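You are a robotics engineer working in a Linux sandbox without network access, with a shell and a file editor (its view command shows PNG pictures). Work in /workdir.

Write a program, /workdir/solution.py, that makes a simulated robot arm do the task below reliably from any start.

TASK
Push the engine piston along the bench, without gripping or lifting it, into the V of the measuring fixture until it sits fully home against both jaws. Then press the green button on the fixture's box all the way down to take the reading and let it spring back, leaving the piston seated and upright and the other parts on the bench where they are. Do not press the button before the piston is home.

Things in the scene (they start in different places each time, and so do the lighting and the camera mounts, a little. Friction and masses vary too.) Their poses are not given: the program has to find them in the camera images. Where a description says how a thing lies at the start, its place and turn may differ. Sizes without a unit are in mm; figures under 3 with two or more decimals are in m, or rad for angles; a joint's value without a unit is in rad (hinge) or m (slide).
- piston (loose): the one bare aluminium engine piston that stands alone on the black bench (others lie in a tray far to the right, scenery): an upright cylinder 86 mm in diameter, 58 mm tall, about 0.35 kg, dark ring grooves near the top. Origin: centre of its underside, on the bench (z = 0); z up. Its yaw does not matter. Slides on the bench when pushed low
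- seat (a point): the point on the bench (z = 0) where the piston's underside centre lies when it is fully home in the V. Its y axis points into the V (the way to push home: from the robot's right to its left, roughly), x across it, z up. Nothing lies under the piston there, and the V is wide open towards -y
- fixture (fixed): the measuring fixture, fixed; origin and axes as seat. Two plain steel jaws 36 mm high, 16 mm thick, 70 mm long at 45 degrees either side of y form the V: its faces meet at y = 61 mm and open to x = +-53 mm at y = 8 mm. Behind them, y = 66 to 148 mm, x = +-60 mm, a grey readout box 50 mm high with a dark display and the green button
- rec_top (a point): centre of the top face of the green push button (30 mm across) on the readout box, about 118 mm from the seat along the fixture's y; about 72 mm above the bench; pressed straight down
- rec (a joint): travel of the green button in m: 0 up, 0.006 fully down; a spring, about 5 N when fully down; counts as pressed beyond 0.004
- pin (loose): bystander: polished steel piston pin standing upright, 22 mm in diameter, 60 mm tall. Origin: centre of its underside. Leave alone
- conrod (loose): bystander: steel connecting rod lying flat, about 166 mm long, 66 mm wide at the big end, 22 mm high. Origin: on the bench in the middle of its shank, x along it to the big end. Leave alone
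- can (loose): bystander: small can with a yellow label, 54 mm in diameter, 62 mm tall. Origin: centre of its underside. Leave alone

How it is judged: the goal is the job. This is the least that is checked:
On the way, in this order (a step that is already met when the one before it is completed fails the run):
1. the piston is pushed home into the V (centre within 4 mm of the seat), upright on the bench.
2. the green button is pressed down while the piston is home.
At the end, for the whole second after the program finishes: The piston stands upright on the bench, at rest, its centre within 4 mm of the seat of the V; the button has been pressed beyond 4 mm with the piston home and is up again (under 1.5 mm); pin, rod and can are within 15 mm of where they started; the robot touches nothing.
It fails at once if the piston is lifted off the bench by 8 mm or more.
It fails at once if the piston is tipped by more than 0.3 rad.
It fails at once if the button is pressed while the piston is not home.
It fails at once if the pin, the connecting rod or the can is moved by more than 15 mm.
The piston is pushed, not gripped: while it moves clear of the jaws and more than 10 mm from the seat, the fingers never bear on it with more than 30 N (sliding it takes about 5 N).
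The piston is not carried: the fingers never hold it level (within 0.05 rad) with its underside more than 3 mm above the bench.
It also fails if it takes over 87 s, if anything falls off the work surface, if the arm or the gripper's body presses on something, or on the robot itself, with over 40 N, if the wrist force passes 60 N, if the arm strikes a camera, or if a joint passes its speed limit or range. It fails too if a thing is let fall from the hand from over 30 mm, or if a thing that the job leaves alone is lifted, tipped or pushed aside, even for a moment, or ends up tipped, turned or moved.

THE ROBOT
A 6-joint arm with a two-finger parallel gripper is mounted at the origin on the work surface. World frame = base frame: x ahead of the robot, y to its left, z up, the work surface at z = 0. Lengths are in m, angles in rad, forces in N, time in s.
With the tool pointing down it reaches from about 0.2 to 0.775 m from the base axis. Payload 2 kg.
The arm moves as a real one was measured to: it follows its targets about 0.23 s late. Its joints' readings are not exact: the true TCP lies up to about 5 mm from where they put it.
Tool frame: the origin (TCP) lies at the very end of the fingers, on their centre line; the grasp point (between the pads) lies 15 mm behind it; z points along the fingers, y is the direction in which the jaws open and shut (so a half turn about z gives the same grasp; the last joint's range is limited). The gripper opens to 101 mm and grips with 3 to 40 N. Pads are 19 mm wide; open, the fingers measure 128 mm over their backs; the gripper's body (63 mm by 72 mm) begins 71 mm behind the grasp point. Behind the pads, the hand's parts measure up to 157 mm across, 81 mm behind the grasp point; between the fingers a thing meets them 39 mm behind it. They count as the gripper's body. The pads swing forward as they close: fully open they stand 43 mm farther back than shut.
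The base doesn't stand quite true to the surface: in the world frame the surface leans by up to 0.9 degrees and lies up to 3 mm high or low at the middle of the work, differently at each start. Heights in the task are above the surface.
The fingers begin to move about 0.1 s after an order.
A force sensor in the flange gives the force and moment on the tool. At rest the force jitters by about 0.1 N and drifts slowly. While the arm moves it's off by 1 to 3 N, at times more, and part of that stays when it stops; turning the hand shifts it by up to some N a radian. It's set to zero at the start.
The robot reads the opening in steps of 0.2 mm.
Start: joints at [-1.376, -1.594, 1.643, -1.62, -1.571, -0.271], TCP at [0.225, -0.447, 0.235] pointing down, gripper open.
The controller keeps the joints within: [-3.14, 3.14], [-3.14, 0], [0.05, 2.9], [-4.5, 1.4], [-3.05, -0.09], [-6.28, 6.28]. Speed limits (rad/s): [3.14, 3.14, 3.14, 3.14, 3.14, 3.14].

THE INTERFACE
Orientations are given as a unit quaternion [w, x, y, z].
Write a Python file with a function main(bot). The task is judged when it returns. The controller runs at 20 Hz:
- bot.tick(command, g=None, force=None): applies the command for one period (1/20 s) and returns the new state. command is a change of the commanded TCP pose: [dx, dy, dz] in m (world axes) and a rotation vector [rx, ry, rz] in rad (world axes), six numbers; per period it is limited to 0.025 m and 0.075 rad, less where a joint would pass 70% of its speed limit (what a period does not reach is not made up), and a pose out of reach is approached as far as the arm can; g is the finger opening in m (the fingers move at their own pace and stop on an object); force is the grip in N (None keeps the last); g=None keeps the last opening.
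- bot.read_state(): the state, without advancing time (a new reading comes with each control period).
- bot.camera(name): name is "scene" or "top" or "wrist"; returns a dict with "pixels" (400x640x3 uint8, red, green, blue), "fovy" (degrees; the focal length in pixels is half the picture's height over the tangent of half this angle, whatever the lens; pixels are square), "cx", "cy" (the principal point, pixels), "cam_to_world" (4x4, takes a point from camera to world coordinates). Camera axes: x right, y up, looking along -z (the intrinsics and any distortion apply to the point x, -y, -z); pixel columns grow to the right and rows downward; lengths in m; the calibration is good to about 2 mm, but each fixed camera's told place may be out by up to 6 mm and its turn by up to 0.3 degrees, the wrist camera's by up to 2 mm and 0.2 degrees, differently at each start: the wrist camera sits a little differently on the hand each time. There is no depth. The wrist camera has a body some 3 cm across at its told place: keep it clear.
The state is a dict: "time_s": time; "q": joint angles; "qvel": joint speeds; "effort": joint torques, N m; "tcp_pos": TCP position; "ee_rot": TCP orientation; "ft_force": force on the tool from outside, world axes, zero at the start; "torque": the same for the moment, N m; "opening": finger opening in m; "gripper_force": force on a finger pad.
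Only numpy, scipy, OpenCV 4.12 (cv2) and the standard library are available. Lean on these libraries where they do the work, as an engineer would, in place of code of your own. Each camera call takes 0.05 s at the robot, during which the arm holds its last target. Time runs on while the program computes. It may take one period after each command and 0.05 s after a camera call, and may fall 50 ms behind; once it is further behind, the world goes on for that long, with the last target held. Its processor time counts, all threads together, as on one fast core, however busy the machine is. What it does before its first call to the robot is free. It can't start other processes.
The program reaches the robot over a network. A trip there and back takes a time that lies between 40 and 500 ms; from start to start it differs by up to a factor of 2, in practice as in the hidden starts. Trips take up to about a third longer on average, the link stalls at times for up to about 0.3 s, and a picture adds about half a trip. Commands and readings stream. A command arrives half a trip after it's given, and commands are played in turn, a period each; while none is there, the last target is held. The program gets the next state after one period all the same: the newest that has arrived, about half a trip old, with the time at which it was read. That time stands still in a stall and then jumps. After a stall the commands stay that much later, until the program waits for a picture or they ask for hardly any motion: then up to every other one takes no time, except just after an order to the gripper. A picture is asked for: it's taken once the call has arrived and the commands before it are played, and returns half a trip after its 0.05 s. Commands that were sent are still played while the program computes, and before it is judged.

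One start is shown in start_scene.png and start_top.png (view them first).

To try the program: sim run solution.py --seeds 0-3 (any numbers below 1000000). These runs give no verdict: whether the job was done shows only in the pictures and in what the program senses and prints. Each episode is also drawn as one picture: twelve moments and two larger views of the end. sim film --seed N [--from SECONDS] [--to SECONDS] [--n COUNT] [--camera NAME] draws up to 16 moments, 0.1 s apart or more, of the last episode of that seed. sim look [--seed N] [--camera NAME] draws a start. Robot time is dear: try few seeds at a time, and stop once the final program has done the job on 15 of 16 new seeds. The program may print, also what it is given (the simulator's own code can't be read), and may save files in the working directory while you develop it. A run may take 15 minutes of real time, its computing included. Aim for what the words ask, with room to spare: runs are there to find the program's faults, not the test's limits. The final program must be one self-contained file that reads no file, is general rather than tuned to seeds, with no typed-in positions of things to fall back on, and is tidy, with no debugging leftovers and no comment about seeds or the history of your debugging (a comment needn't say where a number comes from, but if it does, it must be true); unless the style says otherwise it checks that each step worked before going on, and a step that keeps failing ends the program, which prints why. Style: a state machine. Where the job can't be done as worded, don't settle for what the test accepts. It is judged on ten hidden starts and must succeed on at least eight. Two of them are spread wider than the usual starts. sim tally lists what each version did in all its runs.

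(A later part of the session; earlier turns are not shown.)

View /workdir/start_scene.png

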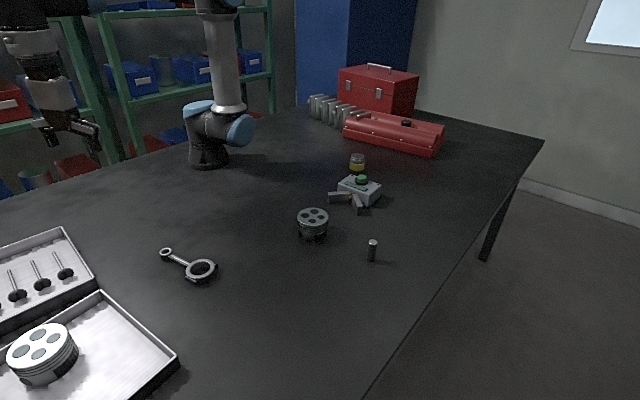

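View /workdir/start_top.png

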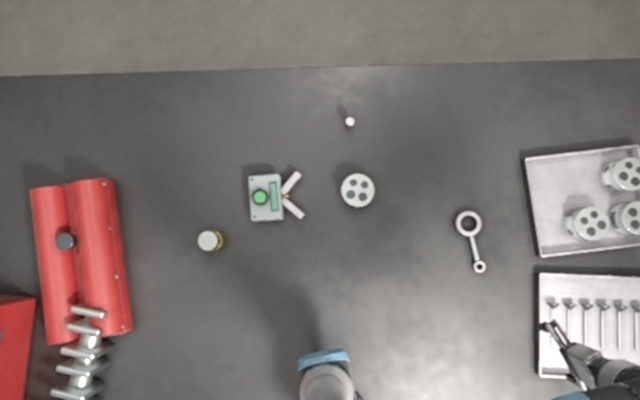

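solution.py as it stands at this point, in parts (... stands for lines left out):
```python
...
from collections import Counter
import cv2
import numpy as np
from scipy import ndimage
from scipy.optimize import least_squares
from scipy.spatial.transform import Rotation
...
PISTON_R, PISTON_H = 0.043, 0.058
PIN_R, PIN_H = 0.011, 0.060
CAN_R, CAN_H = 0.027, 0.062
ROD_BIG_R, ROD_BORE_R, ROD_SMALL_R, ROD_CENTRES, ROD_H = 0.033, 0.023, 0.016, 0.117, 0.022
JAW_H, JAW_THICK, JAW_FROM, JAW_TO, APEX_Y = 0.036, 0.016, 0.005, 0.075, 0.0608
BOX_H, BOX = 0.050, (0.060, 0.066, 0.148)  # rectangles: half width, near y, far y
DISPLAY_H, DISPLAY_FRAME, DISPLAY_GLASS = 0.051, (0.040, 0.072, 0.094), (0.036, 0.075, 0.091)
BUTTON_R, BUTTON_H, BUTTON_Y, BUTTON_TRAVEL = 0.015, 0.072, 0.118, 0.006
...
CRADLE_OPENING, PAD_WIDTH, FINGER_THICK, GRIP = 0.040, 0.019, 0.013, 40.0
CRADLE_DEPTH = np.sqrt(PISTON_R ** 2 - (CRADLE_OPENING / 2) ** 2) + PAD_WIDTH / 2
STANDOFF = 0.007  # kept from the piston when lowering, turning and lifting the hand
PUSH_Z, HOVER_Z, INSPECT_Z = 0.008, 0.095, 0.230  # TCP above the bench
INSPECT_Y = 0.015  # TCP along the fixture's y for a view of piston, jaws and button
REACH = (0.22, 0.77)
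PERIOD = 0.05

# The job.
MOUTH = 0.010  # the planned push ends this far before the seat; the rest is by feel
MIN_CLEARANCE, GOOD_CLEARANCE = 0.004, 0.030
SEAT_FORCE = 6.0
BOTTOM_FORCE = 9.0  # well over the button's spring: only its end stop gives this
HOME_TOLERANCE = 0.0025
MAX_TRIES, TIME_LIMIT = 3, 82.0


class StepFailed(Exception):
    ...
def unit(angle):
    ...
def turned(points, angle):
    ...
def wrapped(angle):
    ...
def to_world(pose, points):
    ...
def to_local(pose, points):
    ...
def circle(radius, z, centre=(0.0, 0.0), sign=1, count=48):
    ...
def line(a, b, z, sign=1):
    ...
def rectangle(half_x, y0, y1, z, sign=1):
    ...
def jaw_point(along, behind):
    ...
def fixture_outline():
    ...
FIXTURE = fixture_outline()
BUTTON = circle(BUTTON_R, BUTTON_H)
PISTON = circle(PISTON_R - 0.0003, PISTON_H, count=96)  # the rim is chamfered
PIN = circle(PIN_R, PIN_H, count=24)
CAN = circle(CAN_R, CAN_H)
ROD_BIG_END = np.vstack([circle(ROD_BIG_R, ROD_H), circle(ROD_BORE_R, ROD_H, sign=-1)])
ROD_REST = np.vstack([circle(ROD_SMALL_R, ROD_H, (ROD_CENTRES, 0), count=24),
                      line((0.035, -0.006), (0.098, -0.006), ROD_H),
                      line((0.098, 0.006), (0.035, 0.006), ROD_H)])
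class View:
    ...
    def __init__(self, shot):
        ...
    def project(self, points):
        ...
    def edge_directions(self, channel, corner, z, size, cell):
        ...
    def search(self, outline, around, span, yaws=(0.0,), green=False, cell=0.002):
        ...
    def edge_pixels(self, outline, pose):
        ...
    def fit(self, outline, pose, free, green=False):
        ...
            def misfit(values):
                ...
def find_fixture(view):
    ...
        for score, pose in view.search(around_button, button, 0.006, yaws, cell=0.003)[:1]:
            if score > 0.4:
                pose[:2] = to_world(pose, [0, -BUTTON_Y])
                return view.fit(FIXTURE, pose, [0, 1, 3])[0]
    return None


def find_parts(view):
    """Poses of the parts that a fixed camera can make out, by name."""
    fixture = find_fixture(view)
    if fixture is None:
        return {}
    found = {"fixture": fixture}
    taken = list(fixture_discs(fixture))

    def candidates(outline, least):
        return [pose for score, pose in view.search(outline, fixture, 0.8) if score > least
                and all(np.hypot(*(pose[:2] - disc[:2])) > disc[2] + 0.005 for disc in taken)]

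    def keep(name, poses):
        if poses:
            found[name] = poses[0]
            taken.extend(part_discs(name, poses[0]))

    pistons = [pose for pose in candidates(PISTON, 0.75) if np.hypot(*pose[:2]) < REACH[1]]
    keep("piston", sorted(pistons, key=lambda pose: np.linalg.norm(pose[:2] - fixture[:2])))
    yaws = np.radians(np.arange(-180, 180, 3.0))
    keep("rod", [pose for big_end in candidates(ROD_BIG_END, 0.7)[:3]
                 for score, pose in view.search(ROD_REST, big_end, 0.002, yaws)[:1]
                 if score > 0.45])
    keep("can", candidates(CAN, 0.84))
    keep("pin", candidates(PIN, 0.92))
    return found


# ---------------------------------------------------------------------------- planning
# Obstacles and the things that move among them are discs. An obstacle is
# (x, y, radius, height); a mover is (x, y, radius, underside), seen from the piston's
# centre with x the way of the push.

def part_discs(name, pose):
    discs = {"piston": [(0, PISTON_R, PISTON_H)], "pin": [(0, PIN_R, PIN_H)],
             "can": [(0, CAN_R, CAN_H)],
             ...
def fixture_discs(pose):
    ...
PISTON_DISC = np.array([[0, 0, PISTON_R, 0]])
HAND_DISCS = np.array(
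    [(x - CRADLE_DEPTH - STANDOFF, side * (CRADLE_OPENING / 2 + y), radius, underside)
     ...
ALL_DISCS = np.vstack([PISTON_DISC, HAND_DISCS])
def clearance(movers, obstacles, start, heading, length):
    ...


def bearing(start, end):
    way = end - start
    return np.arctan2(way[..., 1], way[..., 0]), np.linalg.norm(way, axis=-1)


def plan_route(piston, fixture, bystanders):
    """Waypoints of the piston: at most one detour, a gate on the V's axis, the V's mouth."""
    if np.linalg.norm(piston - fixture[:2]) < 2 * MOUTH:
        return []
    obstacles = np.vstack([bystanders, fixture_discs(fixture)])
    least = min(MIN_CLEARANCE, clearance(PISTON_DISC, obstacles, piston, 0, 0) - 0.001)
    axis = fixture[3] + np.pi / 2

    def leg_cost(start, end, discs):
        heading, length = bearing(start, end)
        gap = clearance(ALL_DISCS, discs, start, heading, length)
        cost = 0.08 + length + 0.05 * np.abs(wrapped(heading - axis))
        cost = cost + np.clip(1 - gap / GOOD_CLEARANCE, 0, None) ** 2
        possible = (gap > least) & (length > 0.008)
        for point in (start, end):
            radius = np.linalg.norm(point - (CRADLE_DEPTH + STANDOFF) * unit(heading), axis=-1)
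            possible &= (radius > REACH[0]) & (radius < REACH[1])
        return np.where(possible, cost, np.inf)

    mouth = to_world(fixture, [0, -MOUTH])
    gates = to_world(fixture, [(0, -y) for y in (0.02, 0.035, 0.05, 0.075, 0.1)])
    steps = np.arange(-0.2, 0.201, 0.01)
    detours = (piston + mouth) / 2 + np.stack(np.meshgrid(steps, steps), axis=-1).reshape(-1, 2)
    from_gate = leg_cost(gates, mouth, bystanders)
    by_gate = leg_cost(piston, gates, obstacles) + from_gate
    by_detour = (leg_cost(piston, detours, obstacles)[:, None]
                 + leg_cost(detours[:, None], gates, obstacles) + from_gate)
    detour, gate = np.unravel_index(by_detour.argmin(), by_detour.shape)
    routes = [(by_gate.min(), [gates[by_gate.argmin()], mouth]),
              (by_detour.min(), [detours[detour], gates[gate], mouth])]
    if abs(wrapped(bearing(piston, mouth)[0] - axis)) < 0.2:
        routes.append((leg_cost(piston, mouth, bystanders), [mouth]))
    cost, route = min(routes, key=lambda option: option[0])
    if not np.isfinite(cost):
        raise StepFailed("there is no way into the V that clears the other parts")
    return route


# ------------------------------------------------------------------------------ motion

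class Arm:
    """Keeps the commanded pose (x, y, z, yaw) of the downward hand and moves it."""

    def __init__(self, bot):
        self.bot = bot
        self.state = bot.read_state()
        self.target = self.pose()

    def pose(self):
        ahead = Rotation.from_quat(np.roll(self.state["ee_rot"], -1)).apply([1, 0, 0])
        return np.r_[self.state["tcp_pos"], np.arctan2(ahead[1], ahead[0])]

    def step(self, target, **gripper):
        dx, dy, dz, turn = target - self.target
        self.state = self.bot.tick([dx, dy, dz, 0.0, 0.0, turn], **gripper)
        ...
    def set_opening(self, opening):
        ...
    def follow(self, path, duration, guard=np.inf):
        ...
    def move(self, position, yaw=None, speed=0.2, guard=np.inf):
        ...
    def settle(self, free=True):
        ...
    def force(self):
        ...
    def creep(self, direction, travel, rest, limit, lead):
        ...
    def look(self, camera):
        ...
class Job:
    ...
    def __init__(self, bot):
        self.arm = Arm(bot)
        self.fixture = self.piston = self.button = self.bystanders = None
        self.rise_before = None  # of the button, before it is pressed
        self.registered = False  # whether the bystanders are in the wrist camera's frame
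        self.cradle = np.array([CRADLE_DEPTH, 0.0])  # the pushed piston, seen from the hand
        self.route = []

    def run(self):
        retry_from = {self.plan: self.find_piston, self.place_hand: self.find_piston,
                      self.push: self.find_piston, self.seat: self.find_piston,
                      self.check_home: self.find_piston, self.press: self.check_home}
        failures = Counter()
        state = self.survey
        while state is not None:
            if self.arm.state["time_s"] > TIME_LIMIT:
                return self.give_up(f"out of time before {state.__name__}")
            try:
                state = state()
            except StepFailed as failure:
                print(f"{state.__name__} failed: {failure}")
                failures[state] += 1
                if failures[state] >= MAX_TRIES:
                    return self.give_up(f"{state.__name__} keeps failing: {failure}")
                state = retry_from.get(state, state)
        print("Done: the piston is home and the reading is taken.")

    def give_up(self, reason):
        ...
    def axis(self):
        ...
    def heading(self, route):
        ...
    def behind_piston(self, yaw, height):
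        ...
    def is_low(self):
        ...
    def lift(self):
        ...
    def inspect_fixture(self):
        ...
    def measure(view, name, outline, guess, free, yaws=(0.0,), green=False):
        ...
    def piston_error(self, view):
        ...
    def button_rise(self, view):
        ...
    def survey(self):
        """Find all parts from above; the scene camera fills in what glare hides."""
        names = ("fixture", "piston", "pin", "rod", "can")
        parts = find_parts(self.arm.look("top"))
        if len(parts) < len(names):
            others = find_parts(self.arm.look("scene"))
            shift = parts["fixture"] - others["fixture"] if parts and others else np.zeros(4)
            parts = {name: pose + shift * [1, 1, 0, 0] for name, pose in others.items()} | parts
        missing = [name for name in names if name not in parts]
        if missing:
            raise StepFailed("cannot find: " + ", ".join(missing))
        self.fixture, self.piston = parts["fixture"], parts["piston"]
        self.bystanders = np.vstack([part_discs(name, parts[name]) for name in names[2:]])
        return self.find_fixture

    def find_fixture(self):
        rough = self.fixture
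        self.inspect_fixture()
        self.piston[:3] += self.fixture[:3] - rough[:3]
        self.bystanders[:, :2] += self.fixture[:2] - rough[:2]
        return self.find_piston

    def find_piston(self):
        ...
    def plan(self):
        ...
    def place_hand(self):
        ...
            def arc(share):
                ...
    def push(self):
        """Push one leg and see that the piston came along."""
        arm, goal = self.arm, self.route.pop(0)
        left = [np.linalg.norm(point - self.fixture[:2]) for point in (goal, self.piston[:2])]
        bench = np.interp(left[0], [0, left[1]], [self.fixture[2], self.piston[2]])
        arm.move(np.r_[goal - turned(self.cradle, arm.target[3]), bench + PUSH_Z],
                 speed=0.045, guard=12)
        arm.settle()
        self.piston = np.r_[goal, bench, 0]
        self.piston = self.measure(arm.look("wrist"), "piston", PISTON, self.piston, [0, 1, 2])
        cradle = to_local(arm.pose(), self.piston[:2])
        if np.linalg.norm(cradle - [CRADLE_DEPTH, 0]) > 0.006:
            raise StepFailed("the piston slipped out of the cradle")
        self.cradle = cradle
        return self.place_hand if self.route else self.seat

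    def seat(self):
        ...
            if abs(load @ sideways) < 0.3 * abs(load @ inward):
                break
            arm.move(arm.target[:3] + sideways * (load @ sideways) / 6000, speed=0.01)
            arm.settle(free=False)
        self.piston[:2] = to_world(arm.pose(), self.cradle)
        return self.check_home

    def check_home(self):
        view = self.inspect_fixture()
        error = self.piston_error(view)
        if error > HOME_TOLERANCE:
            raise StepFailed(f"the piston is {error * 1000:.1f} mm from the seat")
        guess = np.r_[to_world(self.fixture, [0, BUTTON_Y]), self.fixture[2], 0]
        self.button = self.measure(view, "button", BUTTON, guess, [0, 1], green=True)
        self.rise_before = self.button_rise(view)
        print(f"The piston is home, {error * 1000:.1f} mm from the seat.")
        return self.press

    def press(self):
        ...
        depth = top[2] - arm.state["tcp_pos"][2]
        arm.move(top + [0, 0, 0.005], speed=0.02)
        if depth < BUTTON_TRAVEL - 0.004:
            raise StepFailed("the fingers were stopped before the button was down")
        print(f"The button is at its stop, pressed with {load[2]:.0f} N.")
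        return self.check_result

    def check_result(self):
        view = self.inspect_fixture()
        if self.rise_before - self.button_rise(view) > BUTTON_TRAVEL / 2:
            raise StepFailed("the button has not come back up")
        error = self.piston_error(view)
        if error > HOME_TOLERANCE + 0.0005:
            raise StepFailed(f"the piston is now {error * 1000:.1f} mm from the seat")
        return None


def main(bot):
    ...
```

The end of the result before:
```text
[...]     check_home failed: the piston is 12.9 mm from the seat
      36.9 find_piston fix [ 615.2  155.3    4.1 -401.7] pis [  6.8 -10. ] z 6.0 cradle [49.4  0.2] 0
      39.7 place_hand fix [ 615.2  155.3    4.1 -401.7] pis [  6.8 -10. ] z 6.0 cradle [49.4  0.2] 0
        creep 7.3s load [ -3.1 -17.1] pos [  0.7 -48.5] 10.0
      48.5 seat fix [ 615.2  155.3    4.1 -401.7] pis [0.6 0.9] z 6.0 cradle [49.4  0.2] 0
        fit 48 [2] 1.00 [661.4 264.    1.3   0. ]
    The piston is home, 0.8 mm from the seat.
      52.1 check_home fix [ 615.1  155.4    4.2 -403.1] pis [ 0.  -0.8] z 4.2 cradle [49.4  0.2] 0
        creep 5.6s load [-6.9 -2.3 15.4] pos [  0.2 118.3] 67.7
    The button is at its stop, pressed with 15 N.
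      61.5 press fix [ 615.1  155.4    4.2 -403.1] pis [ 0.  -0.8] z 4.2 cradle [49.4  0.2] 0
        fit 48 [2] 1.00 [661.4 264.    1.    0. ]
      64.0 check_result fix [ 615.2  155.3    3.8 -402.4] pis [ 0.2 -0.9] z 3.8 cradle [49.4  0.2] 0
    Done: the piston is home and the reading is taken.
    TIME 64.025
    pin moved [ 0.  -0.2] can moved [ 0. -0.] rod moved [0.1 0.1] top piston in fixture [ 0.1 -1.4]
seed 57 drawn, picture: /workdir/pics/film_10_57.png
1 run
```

```bash
cd /workdir; ls dev/r_*; cat > dev/a6.py <<'E'
import sys;sys.path.insert(0,'.')
from solution import *
import pickle
np.set_printoptions(precision=3,suppress=True,linewidth=200)
l,shots=pickle.load(open('dev/r_610_74.pkl','rb'))
A=find_parts(View(shots[0][1]));v=View(shots[1][1]);print(A);print(find_parts(v))
print(v.search(PIN,A['pin'],.04)[:2]);H=v.search(BUTTON,np.zeros(4),.888,green=True,cell=.003);print(H[:8])
cv2.imwrite('m.png',cv2.resize(shots[1][1]['pixels'][...,::-1],None,fx=2.5,fy=2.5,interpolation=cv2.INTER_CUBIC))
E
python3 dev/a6.py
```

View /workdir/m.png

```text
dev/r_532_127.pkl
dev/r_553_24.pkl
dev/r_592_128.pkl
dev/r_606_103.pkl
dev/r_610_74.pkl
dev/r_615_155.pkl
dev/r_620_25.pkl
{'fixture': array([0.617, 0.075, 0.   , 0.404]), 'piston': array([ 0.669, -0.047,  0.   ,  0.   ]), 'rod': array([ 0.501, -0.431,  0.   ,  3.037]), 'can': array([0.437, 0.389, 0.   , 0.   ]), 'pin': array([ 0.775, -0.083,  0.   ,  0.   ])}
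{}
[(np.float32(0.76579654), array([ 0.765, -0.083,  0.   ,  0.   ])), (np.float32(0.61633146), array([ 0.763, -0.113,  0.   ,  0.   ]))]
[(np.float32(0.6229886), array([0.573, 0.165, 0.   , 0.   ])), (np.float32(0.55680954), array([0.591, 0.696, 0.   , 0.   ])), (np.float32(0.5166069), array([-0.129, -0.177,  0.   ,  0.   ])), (np.float32(0.4771657), array([0.459, 0.792, 0.   , 0.   ])), (np.float32(0.4701322), array([-0.204, -0.15 ,  0.   ,  0.   ])), (np.float32(0.46839952), array([0.384, 0.786, 0.   , 0.   ])), (np.float32(0.45261854), array([0.372, 0.672, 0.   , 0.   ])), (np.float32(0.4507259), array([0.168, 0.792, 0.   , 0.   ]))]
```

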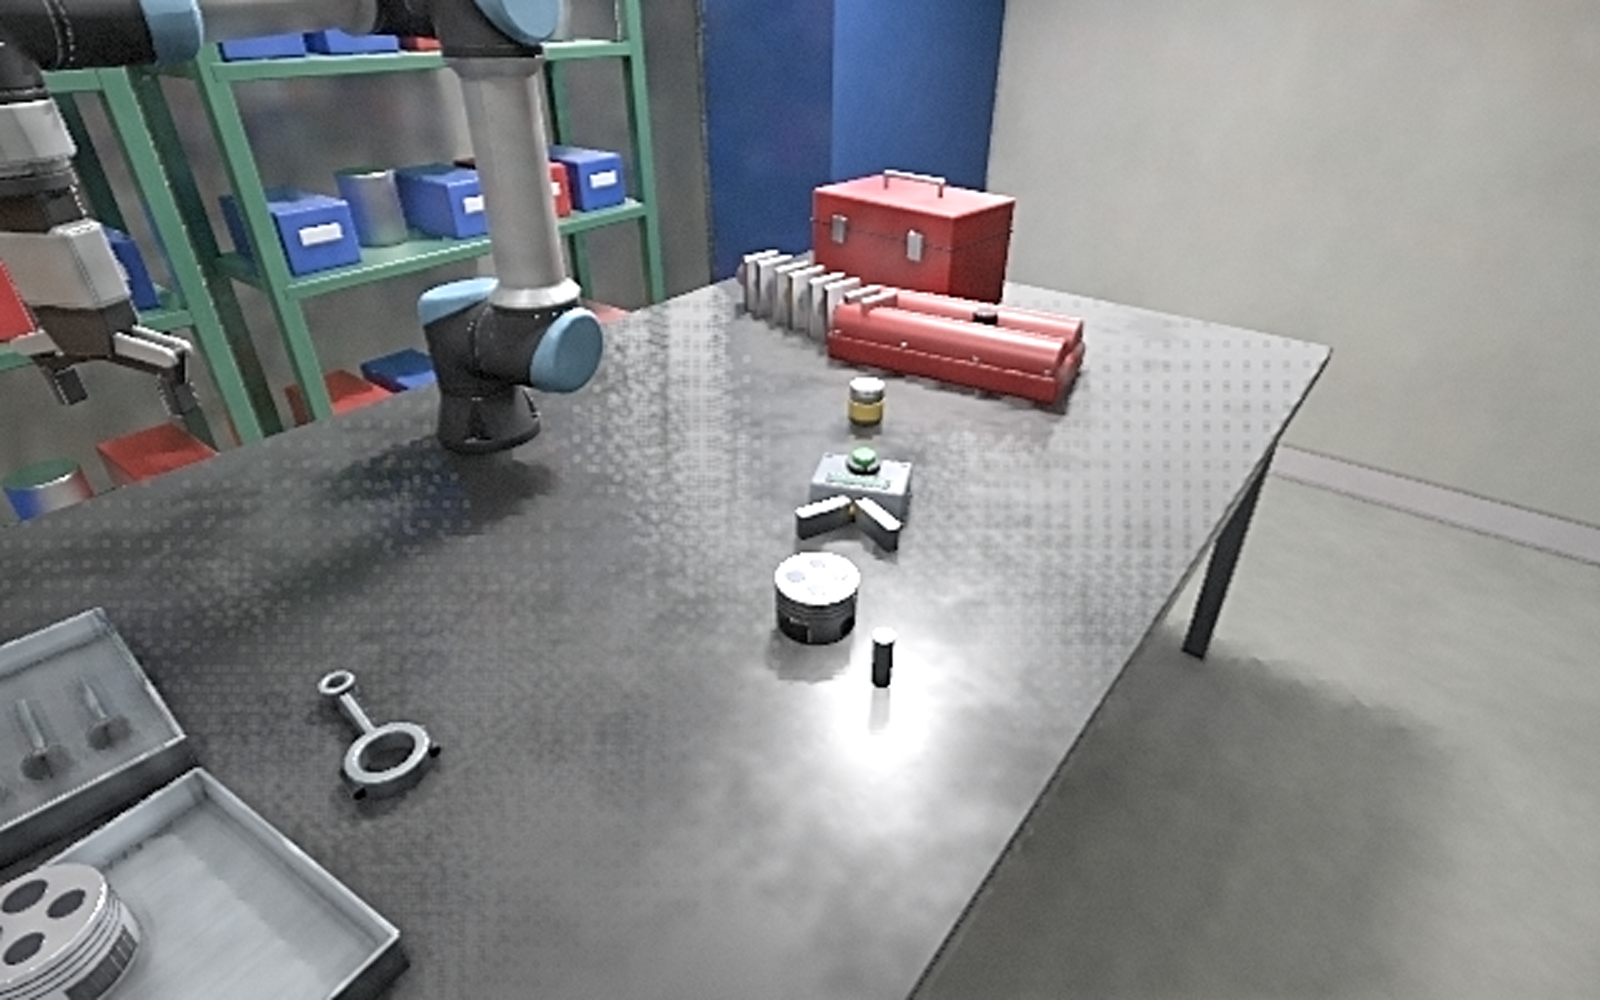

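```bash
cd /workdir; python3 - <<'E'
s=open('solution.py').read()
def R(a,b):
    global s
    assert s.count(a)==1,a
    s=s.replace(a,b)
R('''def find_parts(view):
    """Poses of the parts that a fixed camera can make out, by name."""
    fixture = find_fixture(view)
    if fixture is None:
        return {}
    found = {"fixture": fixture}
''','''def find_parts(view, known_fixture=None):
    """Poses of the parts that a fixed camera can make out around the fixture, by name."""
    fixture = find_fixture(view)
    found = {} if fixture is None else {"fixture": fixture}
    fixture = found.get("fixture", known_fixture)
    if fixture is None:
        return found
''')
R('''            others = find_parts(self.arm.look("scene"))
            shift = parts["fixture"] - others["fixture"] if parts and others else np.zeros(4)
            parts = {name: pose + shift * [1, 1, 0, 0] for name, pose in others.items()} | parts
''','''            others = find_parts(self.arm.look("scene"), parts.get("fixture"))
            shifts = [parts[name] - others[name] for name in parts if name in others]
            shift = np.median(shifts, axis=0) * [1, 1, 0, 0] if shifts else 0
            parts = {name: pose + shift for name, pose in others.items()} | parts
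''')
s=s.replace("self.find_fixture","self.measure_fixture").replace("def find_fixture(self)","def measure_fixture(self)").replace("find_piston","measure_piston")
R('''        retry_from = {self.plan: self.measure_piston, self.place_hand: self.measure_piston,
                      self.push: self.measure_piston, self.seat: self.measure_piston,
                      self.check_home: self.measure_piston, self.press: self.check_home}
''','''        pushing = (self.plan, self.place_hand, self.push, self.seat, self.check_home)
        retry_from = dict.fromkeys(pushing, self.measure_piston) | {self.press: self.check_home}
''')
R('''        arm.move(np.r_[goal - turned(self.cradle, arm.target[3]), bench + PUSH_Z],
                 speed=0.045, guard=12)
        arm.settle()
        self.piston = np.r_[goal, bench, 0]
''','''        try:
            arm.move(np.r_[goal - turned(self.cradle, arm.target[3]), bench + PUSH_Z],
                     speed=0.045, guard=12)
            arm.settle()
        finally:
            self.piston = np.r_[to_world(arm.pose(), self.cradle), bench, 0]
''')
R('''    def measure_fixture(self):
''','''    def measure_fixture(self):
        """Measure it from close by, and shift the other parts into the arm's own frame."""
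''')
R('''    def measure_piston(self):
''','''    def measure_piston(self):
        """Measure it from above; the first time, its neighbours get the same correction."""
''')
R('''    def check_home(self):
''','''    def check_home(self):
        """See piston and jaws in one picture; only a piston that is home leads on."""
''')
R('''    def check_result(self):
''','''    def check_result(self):
        """From clear above: the button is up again and the piston is still home."""
''')
R("self.registered = False  # whether the bystanders are in the wrist camera's frame","self.registered = False  # whether the bystanders have had the piston's correction")
R("# Obstacles and the things that move among them are discs. An obstacle is","# Obstacles and the things that move among them are discs. An obstacle is")
open('solution.py','w').write(s)
E
for s in $(seq 60 179); do p=$(sim look --seed $s --camera top | awk '{print $2}'); mv $p dev/looks/top_$s.png; done
python3 dev/a3.py 60 180 > dev/o.txt; awk '$2!=5' dev/o.txt; grep -v gaps dev/o.txt
python3 - <<'E'
import re,numpy as np
L=open('dev/o.txt').read().splitlines()
for n in ('piston','rod','can','pin'):
    v=sorted((float(m.group(1)),float(m.group(2)),l.split()[0]) for l in L if (m:=re.search(n+r' ([\d.]+)/([\d.]+)',l)));print(n,v[:5],max(x[1] for x in v))
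print(sorted((min(eval(l.split('gaps')[1])),l.split()[0]) for l in L if 'gaps' in l)[:8])
from solution import *
r=np.random.default_rng(0);n=0;bad=[];gaps=[];legs=Counter()
while n<600:
    F=np.r_[r.uniform(.42,.70),r.uniform(-.03,.2),0,r.uniform(-.65,.65)];p=np.r_[r.uniform(.42,.74),r.uniform(-.32,.03)]
    B=np.vstack([part_discs('pin',np.r_[r.uniform(.66,.84),r.uniform(-.15,.08),0,0]),part_discs('rod',np.r_[r.uniform(.46,.62),r.uniform(-.46,-.3),0,np.pi+r.uniform(-.5,.5)])])
    if clearance(PISTON_DISC,np.vstack([B,fixture_discs(F)]),p,0,0)<.015 or clearance(PISTON_DISC,B,F[:2],0,0)<.02 or np.hypot(*p)>.77:continue
    n+=1
    try:
        R=[p]+plan_route(p,F,B);legs[len(R)-1]+=1;gaps.append(min(clearance(ALL_DISCS,B,a,*bearing(a,b)) for a,b in zip(R,R[1:])))
    except StepFailed: bad.append((F.round(2),to_local(F,p).round(2),p.round(2),B[0].round(2)))
print(legs,len(bad),np.percentile(gaps,[0,1,5,20])*1e3)
for b in bad[:12]:print(b)
E
```

```text
78 4 0.67s piston 0.98/0.55 rod 0.00/0.47 can 0.00/0.68 pin 0.98/0.88
96 4 0.69s piston 0.99/0.55 rod 0.95/0.46 can 0.00/0.70 pin 0.97/0.89
158 4 0.67s piston 0.99/0.56 rod 0.97/0.45 can 0.00/0.65 pin 0.98/0.82
78 4 0.67s piston 0.98/0.55 rod 0.00/0.47 can 0.00/0.68 pin 0.98/0.88
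96 4 0.69s piston 0.99/0.55 rod 0.95/0.46 can 0.00/0.70 pin 0.97/0.89
158 4 0.67s piston 0.99/0.56 rod 0.97/0.45 can 0.00/0.65 pin 0.98/0.82
piston [(0.98, 0.49, '174'), (0.98, 0.5, '143'), (0.98, 0.5, '155'), (0.98, 0.5, '74'), (0.98, 0.51, '63')] 0.96
rod [(0.0, 0.45, '66'), (0.0, 0.47, '78'), (0.87, 0.51, '98'), (0.93, 0.45, '102'), (0.95, 0.39, '167')] 0.62
can [(0.0, 0.65, '158'), (0.0, 0.68, '78'), (0.0, 0.7, '96'), (0.94, 0.66, '169'), (0.94, 0.67, '156')] 0.81
pin [(0.95, 0.86, '126'), (0.95, 0.89, '75'), (0.96, 0.8, '169'), (0.96, 0.87, '174'), (0.96, 0.88, '152')] 0.92
[(6, '141'), (16, '146'), (18, '145'), (21, '111'), (21, '163'), (21, '85'), (22, '100'), (24, '154')]
Counter({2: 355, 1: 113, 3: 102}) 30 [ 4.15977882 10.53626897 18.02899714 30.26005337]
(array([0.64, 0.03, 0.  , 0.49]), array([-0.28, -0.11]), array([ 0.44, -0.2 ]), array([ 0.69, -0.05,  0.01,  0.06]))
(array([0.68, 0.08, 0.  , 0.51]), array([-0.16, -0.06]), array([ 0.57, -0.06]), array([0.75, 0.01, 0.01, 0.06]))
(array([0.69, 0.08, 0.  , 0.59]), array([-0.42, -0.17]), array([ 0.43, -0.3 ]), array([0.67, 0.  , 0.01, 0.06]))
(array([0.63, 0.05, 0.  , 0.11]), array([ 0.01, -0.32]), array([ 0.68, -0.27]), array([ 0.67, -0.04,  0.01,  0.06]))
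(array([0.56, 0.19, 0.  , 0.51]), array([-0.07, -0.47]), array([ 0.72, -0.26]), array([0.81, 0.05, 0.01, 0.06]))
(array([ 0.65,  0.1 ,  0.  , -0.39]), array([ 0.2 , -0.26]), array([ 0.73, -0.22]), array([0.79, 0.01, 0.01, 0.06]))
(array([ 0.6 , -0.  ,  0.  , -0.37]), array([ 0.21, -0.21]), array([ 0.71, -0.28]), array([0.7 , 0.06, 0.01, 0.06]))
(array([ 0.53,  0.18,  0.  , -0.16]), array([ 0.25, -0.24]), array([ 0.74, -0.09]), array([ 0.71, -0.02,  0.01,  0.06]))
(array([ 0.58, -0.01,  0.  ,  0.62]), array([-0.18, -0.04]), array([ 0.46, -0.15]), array([ 0.67, -0.06,  0.01,  0.06]))
(array([0.53, 0.  , 0.  , 0.15]), array([ 0.15, -0.26]), array([ 0.72, -0.24]), array([ 0.83, -0.03,  0.01,  0.06]))
(array([0.59, 0.19, 0.  , 0.43]), array([-0.02, -0.35]), array([ 0.71, -0.14]), array([0.67, 0.  , 0.01, 0.06]))
(array([ 0.5 , -0.01,  0.  , -0.17]), array([ 0.25, -0.26]), array([ 0.7 , -0.31]), array([ 0.82, -0.04,  0.01,  0.06]))
```

```bash
cd /workdir; grep -E '^(66|98|141) ' dev/o.txt; awk '{split($11,a,"/"); if(a[2]>=0.9) print}' dev/o.txt; for s in 66 78 96 158; do p=$(sim look --seed $s --camera scene | awk '{print $2}'); mv $p dev/looks/scene_$s.png; done; python3 -c "
import cv2,numpy as np
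im=[cv2.imread(f'dev/looks/top_{i}.png') for i in (66,78,96,158,141,146,98,145)]+[cv2.imread(f'dev/looks/scene_{i}.png') for i in (66,78,96,158)]
cv2.imwrite('m.png',np.vstack([np.hstack(im[i:i+3]) for i in range(0,12,3)]))"
```

View /workdir/m.png

```text
66 5 0.69s piston 0.98/0.54 rod 0.00/0.45 can 0.98/0.75 pin 0.98/0.83 plan 0.03s gaps [91, 101]
98 5 0.65s piston 0.99/0.58 rod 0.87/0.51 can 0.96/0.66 pin 0.97/0.85 plan 0.03s gaps [83, 29, 41]
141 5 0.68s piston 0.98/0.62 rod 0.99/0.47 can 0.98/0.60 pin 0.98/0.84 plan 0.03s gaps [6]
106 5 0.65s piston 0.99/0.59 rod 0.97/0.46 can 0.95/0.64 pin 0.98/0.90 plan 0.03s gaps [49]
119 5 0.64s piston 0.98/0.52 rod 0.98/0.43 can 0.97/0.73 pin 0.98/0.92 plan 0.03s gaps [127, 182]
120 5 0.64s piston 0.99/0.52 rod 0.98/0.47 can 0.98/0.73 pin 0.99/0.90 plan 0.02s gaps [73, 154]
```

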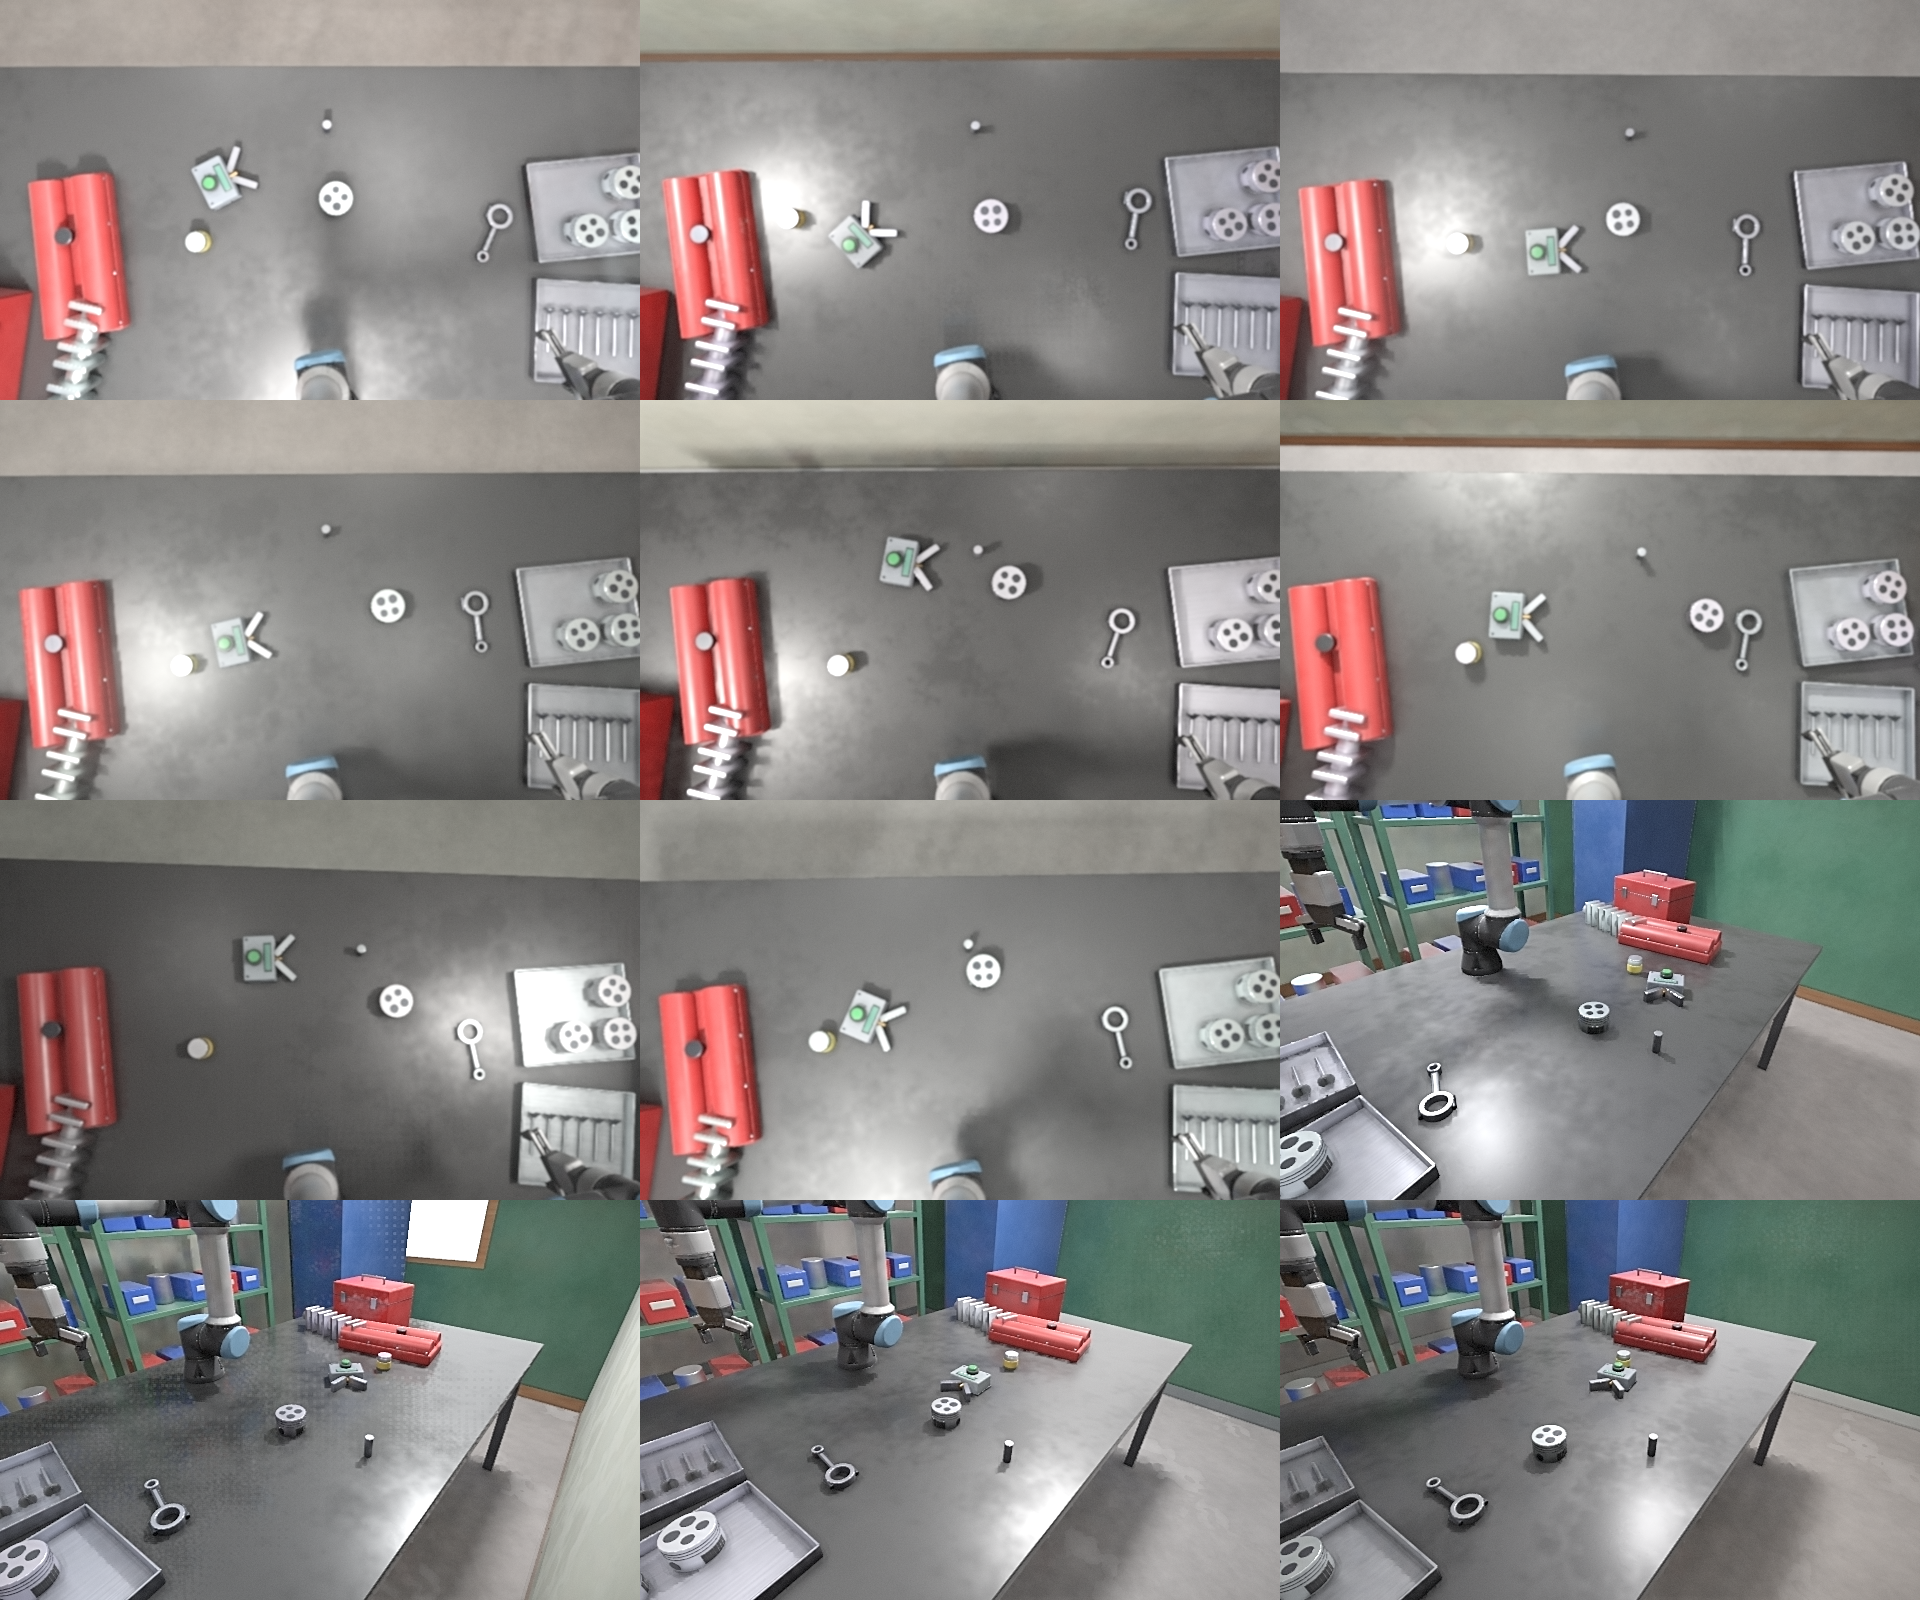

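```bash
cd /workdir; python3 - <<'E'
s=open('solution.py').read()
def R(a,b):
    global s
    assert s.count(a)==1,a
    s=s.replace(a,b)
a=s.index("def plan_route");b=s.index("# ------------------------------------------------------------------------------ motion")
s=s[:a]+'''def plan_route(piston, fixture, bystanders):
    """Waypoints of the piston: perhaps a detour, perhaps a gate before the V, its mouth."""
    if np.linalg.norm(piston - fixture[:2]) < 2 * MOUTH:
        return []
    fixed = fixture_discs(fixture)
    obstacles = np.vstack([bystanders, fixed])
    least = min(MIN_CLEARANCE, clearance(PISTON_DISC, obstacles, piston, 0, 0) - 0.001)
    axis = fixture[3] + np.pi / 2
    mouth = to_world(fixture, [0, -MOUTH])

    def gap_cost(gap):
        return np.where(gap > least, np.clip(1 - gap / GOOD_CLEARANCE, 0, None) ** 2, np.inf)

    def leg_cost(start, end, discs=obstacles):
        heading, length = bearing(start, end)
        cost = np.where(length > 0.008, 0.08 + length, np.inf)
        cost = cost + 0.05 * np.abs(wrapped(heading - axis))
        for point in (start, end):
            radius = np.linalg.norm(point - (CRADLE_DEPTH + STANDOFF) * unit(heading), axis=-1)
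            cost = cost + 20 * np.abs(radius - np.clip(radius, *REACH))
        return cost + gap_cost(clearance(ALL_DISCS, discs, start, heading, length))

    def entry_cost(start):
        """The last leg may come close to the jaws; after a slanting one the hand must turn."""
        heading, length = bearing(start, mouth)
        slant = np.abs(wrapped(heading - axis))
        fits = clearance(ALL_DISCS, fixed, start, heading, length) > least
        turning = 0.15 + gap_cost(clearance(HAND_DISCS, bystanders, mouth, axis, 0))
        return (leg_cost(start, mouth, bystanders) + np.where(fits, 0.3 * slant, np.inf)
                + np.where(slant > MAX_SLANT, turning, 0))

    gates = np.array([mouth - distance * unit(axis + slant)
                      for distance in (0.012, 0.025, 0.04, 0.065, 0.1)
                      for slant in (-0.75, -0.5, -0.3, -0.15, 0, 0.15, 0.3, 0.5, 0.75)])
    steps = np.arange(-0.21, 0.211, 0.015)
    detours = (piston + mouth) / 2 + np.stack(np.meshgrid(steps, steps), axis=-1).reshape(-1, 2)
    from_gate = entry_cost(gates)
    by_gate = leg_cost(piston, gates) + from_gate
    by_detour = leg_cost(piston, detours)[:, None] + leg_cost(detours[:, None], gates) + from_gate
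    detour, gate = np.unravel_index(by_detour.argmin(), by_detour.shape)
    cost, route = min((entry_cost(piston), [mouth]),
                      (by_gate.min(), [gates[by_gate.argmin()], mouth]),
                      (by_detour.min(), [detours[detour], gates[gate], mouth]),
                      key=lambda option: option[0])
    if not np.isfinite(cost):
        raise StepFailed("there is no way into the V that clears the other parts")
    return route


'''+s[b:]
R("SEAT_FORCE = 6.0","MAX_SLANT = 0.33  # between hand and V when seating; the cradle holds up to about 0.48\nSEAT_FORCE = 6.0")
R("        return self.place_hand if self.route else self.seat","        slanting = abs(arm.target[3] - self.axis) > MAX_SLANT + 0.03\n        return self.place_hand if self.route or slanting else self.seat")
open('solution.py','w').write(s)
E
python3 - <<'E'
from solution import *
import time
r=np.random.default_rng(0);n=0;bad=[];gaps=[];legs=Counter();rad=[];sl=[];t=time.time()
while n<400:
    F=np.r_[r.uniform(.42,.70),r.uniform(-.03,.2),0,r.uniform(-.65,.65)];p=np.r_[r.uniform(.42,.74),r.uniform(-.32,.03)]
    B=np.vstack([part_discs('pin',np.r_[r.uniform(.66,.84),r.uniform(-.15,.08),0,0]),part_discs('rod',np.r_[r.uniform(.46,.62),r.uniform(-.46,-.3),0,np.pi+r.uniform(-.5,.5)])])
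    if clearance(PISTON_DISC,np.vstack([B,fixture_discs(F)]),p,0,0)<.015 or clearance(PISTON_DISC,B,F[:2],0,0)<.02 or np.hypot(*p)>.77:continue
    n+=1
    try:
        R=[p]+plan_route(p,F,B);legs[len(R)-1]+=1;gaps.append(min(clearance(ALL_DISCS,B,a,*bearing(a,b)) for a,b in zip(R,R[1:])))
        rad.append(max(np.linalg.norm(a-.055*unit(bearing(a,b)[0])) for a,b in zip(R,R[1:])));sl.append(abs(wrapped(bearing(*R[-2:])[0]-F[3]-np.pi/2)))
    except StepFailed: bad.append((F.round(2),to_local(F,p).round(2),to_local(F,B[0,:2]).round(2)))
print((time.time()-t)/n,legs,len(bad),np.percentile(gaps,[0,1,5,20])*1e3,np.percentile(rad,[95,99,100]),np.percentile(sl,[50,75,90,95,100]))
for b in bad[:12]:print(b)
E
python3 dev/a3.py 138 150 | cut -d' ' -f1,12-
cat solution.py - > dev/t.py <<'E'
def main(bot):
    import pickle
    j=Job(bot);a=bot.camera('top');b=bot.camera('scene')
    A=find_parts(View(a));B=find_parts(View(b),A.get('fixture'))
    print(list(A),{k:v.round(3) for k,v in B.items()})
    pickle.dump((a,b),open(f"/workdir/dev/g_{int(A['fixture'][0]*1e3)}.pkl",'wb'))
E
for s in 78 96 158; do sim run dev/t.py --seeds $s; done
cat solution.py - > dev/t.py <<'E'
def main(bot):
    a=Arm(bot);a.move([.75,-.15,.1],1.6,speed=.3)
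    for x in (.78,.82):
        a.move([x,-.15,.1]);a.settle();print(a.pose(),a.state['q'])
E
sim run dev/t.py --seeds 0
```

View /workdir/m.png

```text
0.11187349677085877 Counter({2: 226, 1: 102, 3: 69}) 3 [ 6.71740255  9.12300295 19.70263101 30.55329486] [0.77537772 0.79120602 0.80186571] [8.88178420e-16 4.43233292e-02 1.84594552e-01 2.58124012e-01
 7.50000000e-01]
(array([0.64, 0.03, 0.  , 0.49]), array([-0.28, -0.11]), array([ 0.01, -0.09]))
(array([ 0.58, -0.01,  0.  ,  0.62]), array([-0.18, -0.04]), array([ 0.04, -0.09]))
(array([0.65, 0.01, 0.  , 0.59]), array([-0.12, -0.16]), array([ 0.02, -0.08]))
138 plan 0.11s gaps [62, 45]
139 plan 0.11s gaps [108, 161]
140 plan 0.12s gaps [79]
141 plan 0.11s gaps [39, 26]
142 plan 0.11s gaps [34]
143 plan 0.13s gaps [116]
144 plan 0.11s gaps [90]
145 plan 0.11s gaps [18, 150]
146 plan 0.11s gaps [16]
147 plan 0.11s gaps [112]
148 plan 0.11s gaps [237, 226]
149 plan 0.11s gaps [35, 182]
seed 78: ran (3.43 s, 1.49 s of it while the program computed)
  peaks (forces smoothed over 0.04 s; joint_speed as a share of its limit): {'wrist_N': 0.02, 'joint_speed': 0.0}
  printed:
    ['fixture', 'piston', 'rod', 'pin'] {'fixture': array([0.512, 0.235, 0.   , 0.769]), 'piston': array([ 0.508, -0.053,  0.   ,  0.   ]), 'rod': array([ 0.554, -0.457,  0.   ,  2.932]), 'can': array([0.492, 0.495, 0.   , 0.   ]), 'pin': array([ 0.746, -0.011,  0.   ,  0.   ])}
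1 run
seed 96: ran (3.34 s, 1.43 s of it while the program computed)
  peaks (forces smoothed over 0.04 s; joint_speed as a share of its limit): {'wrist_N': 0.02, 'joint_speed': 0.0}
  printed:
    ['fixture', 'piston', 'rod', 'pin'] {'fixture': array([0.452, 0.059, 0.   , 0.08 ]), 'piston': array([ 0.528, -0.045,  0.   ,  0.   ]), 'rod': array([ 0.51 , -0.389,  0.   ,  3.089]), 'can': array([0.462, 0.387, 0.   , 0.   ]), 'pin': array([ 0.762, -0.061,  0.   ,  0.   ])}
1 run
seed 158: ran (3.51 s, 1.74 s of it while the program computed)
  peaks (forces smoothed over 0.04 s; joint_speed as a share of its limit): {'wrist_N': 0.03, 'joint_speed': 0.0}
  printed:
    ['fixture', 'piston', 'rod', 'pin'] {'fixture': array([0.488, 0.146, 0.   , 0.233]), 'piston': array([ 0.558, -0.164,  0.   ,  0.   ]), 'rod': array([ 0.566, -0.408,  0.   , -3.037]), 'can': array([0.402, 0.374, 0.   , 0.   ]), 'pin': array([ 0.766, -0.002,  0.   ,  0.   ])}
1 run
seed 0: ran (6.87 s)
  peaks (forces smoothed over 0.04 s; joint_speed as a share of its limit): {'wrist_N': 0.49, 'joint_speed': 0.25}
  printed:
    [ 0.77942177 -0.15003774  0.09995006  1.599936  ] [-0.359796 -0.812664  0.91014  -1.668228 -1.570824 -1.959732]
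    [ 0.81948767 -0.15002204  0.09996448  1.599996  ] [-0.342612 -0.6807    0.673056 -1.56312  -1.570788 -1.942608]
seed 0 drawn, picture: /workdir/pics/film_14_0.png
1 run
```

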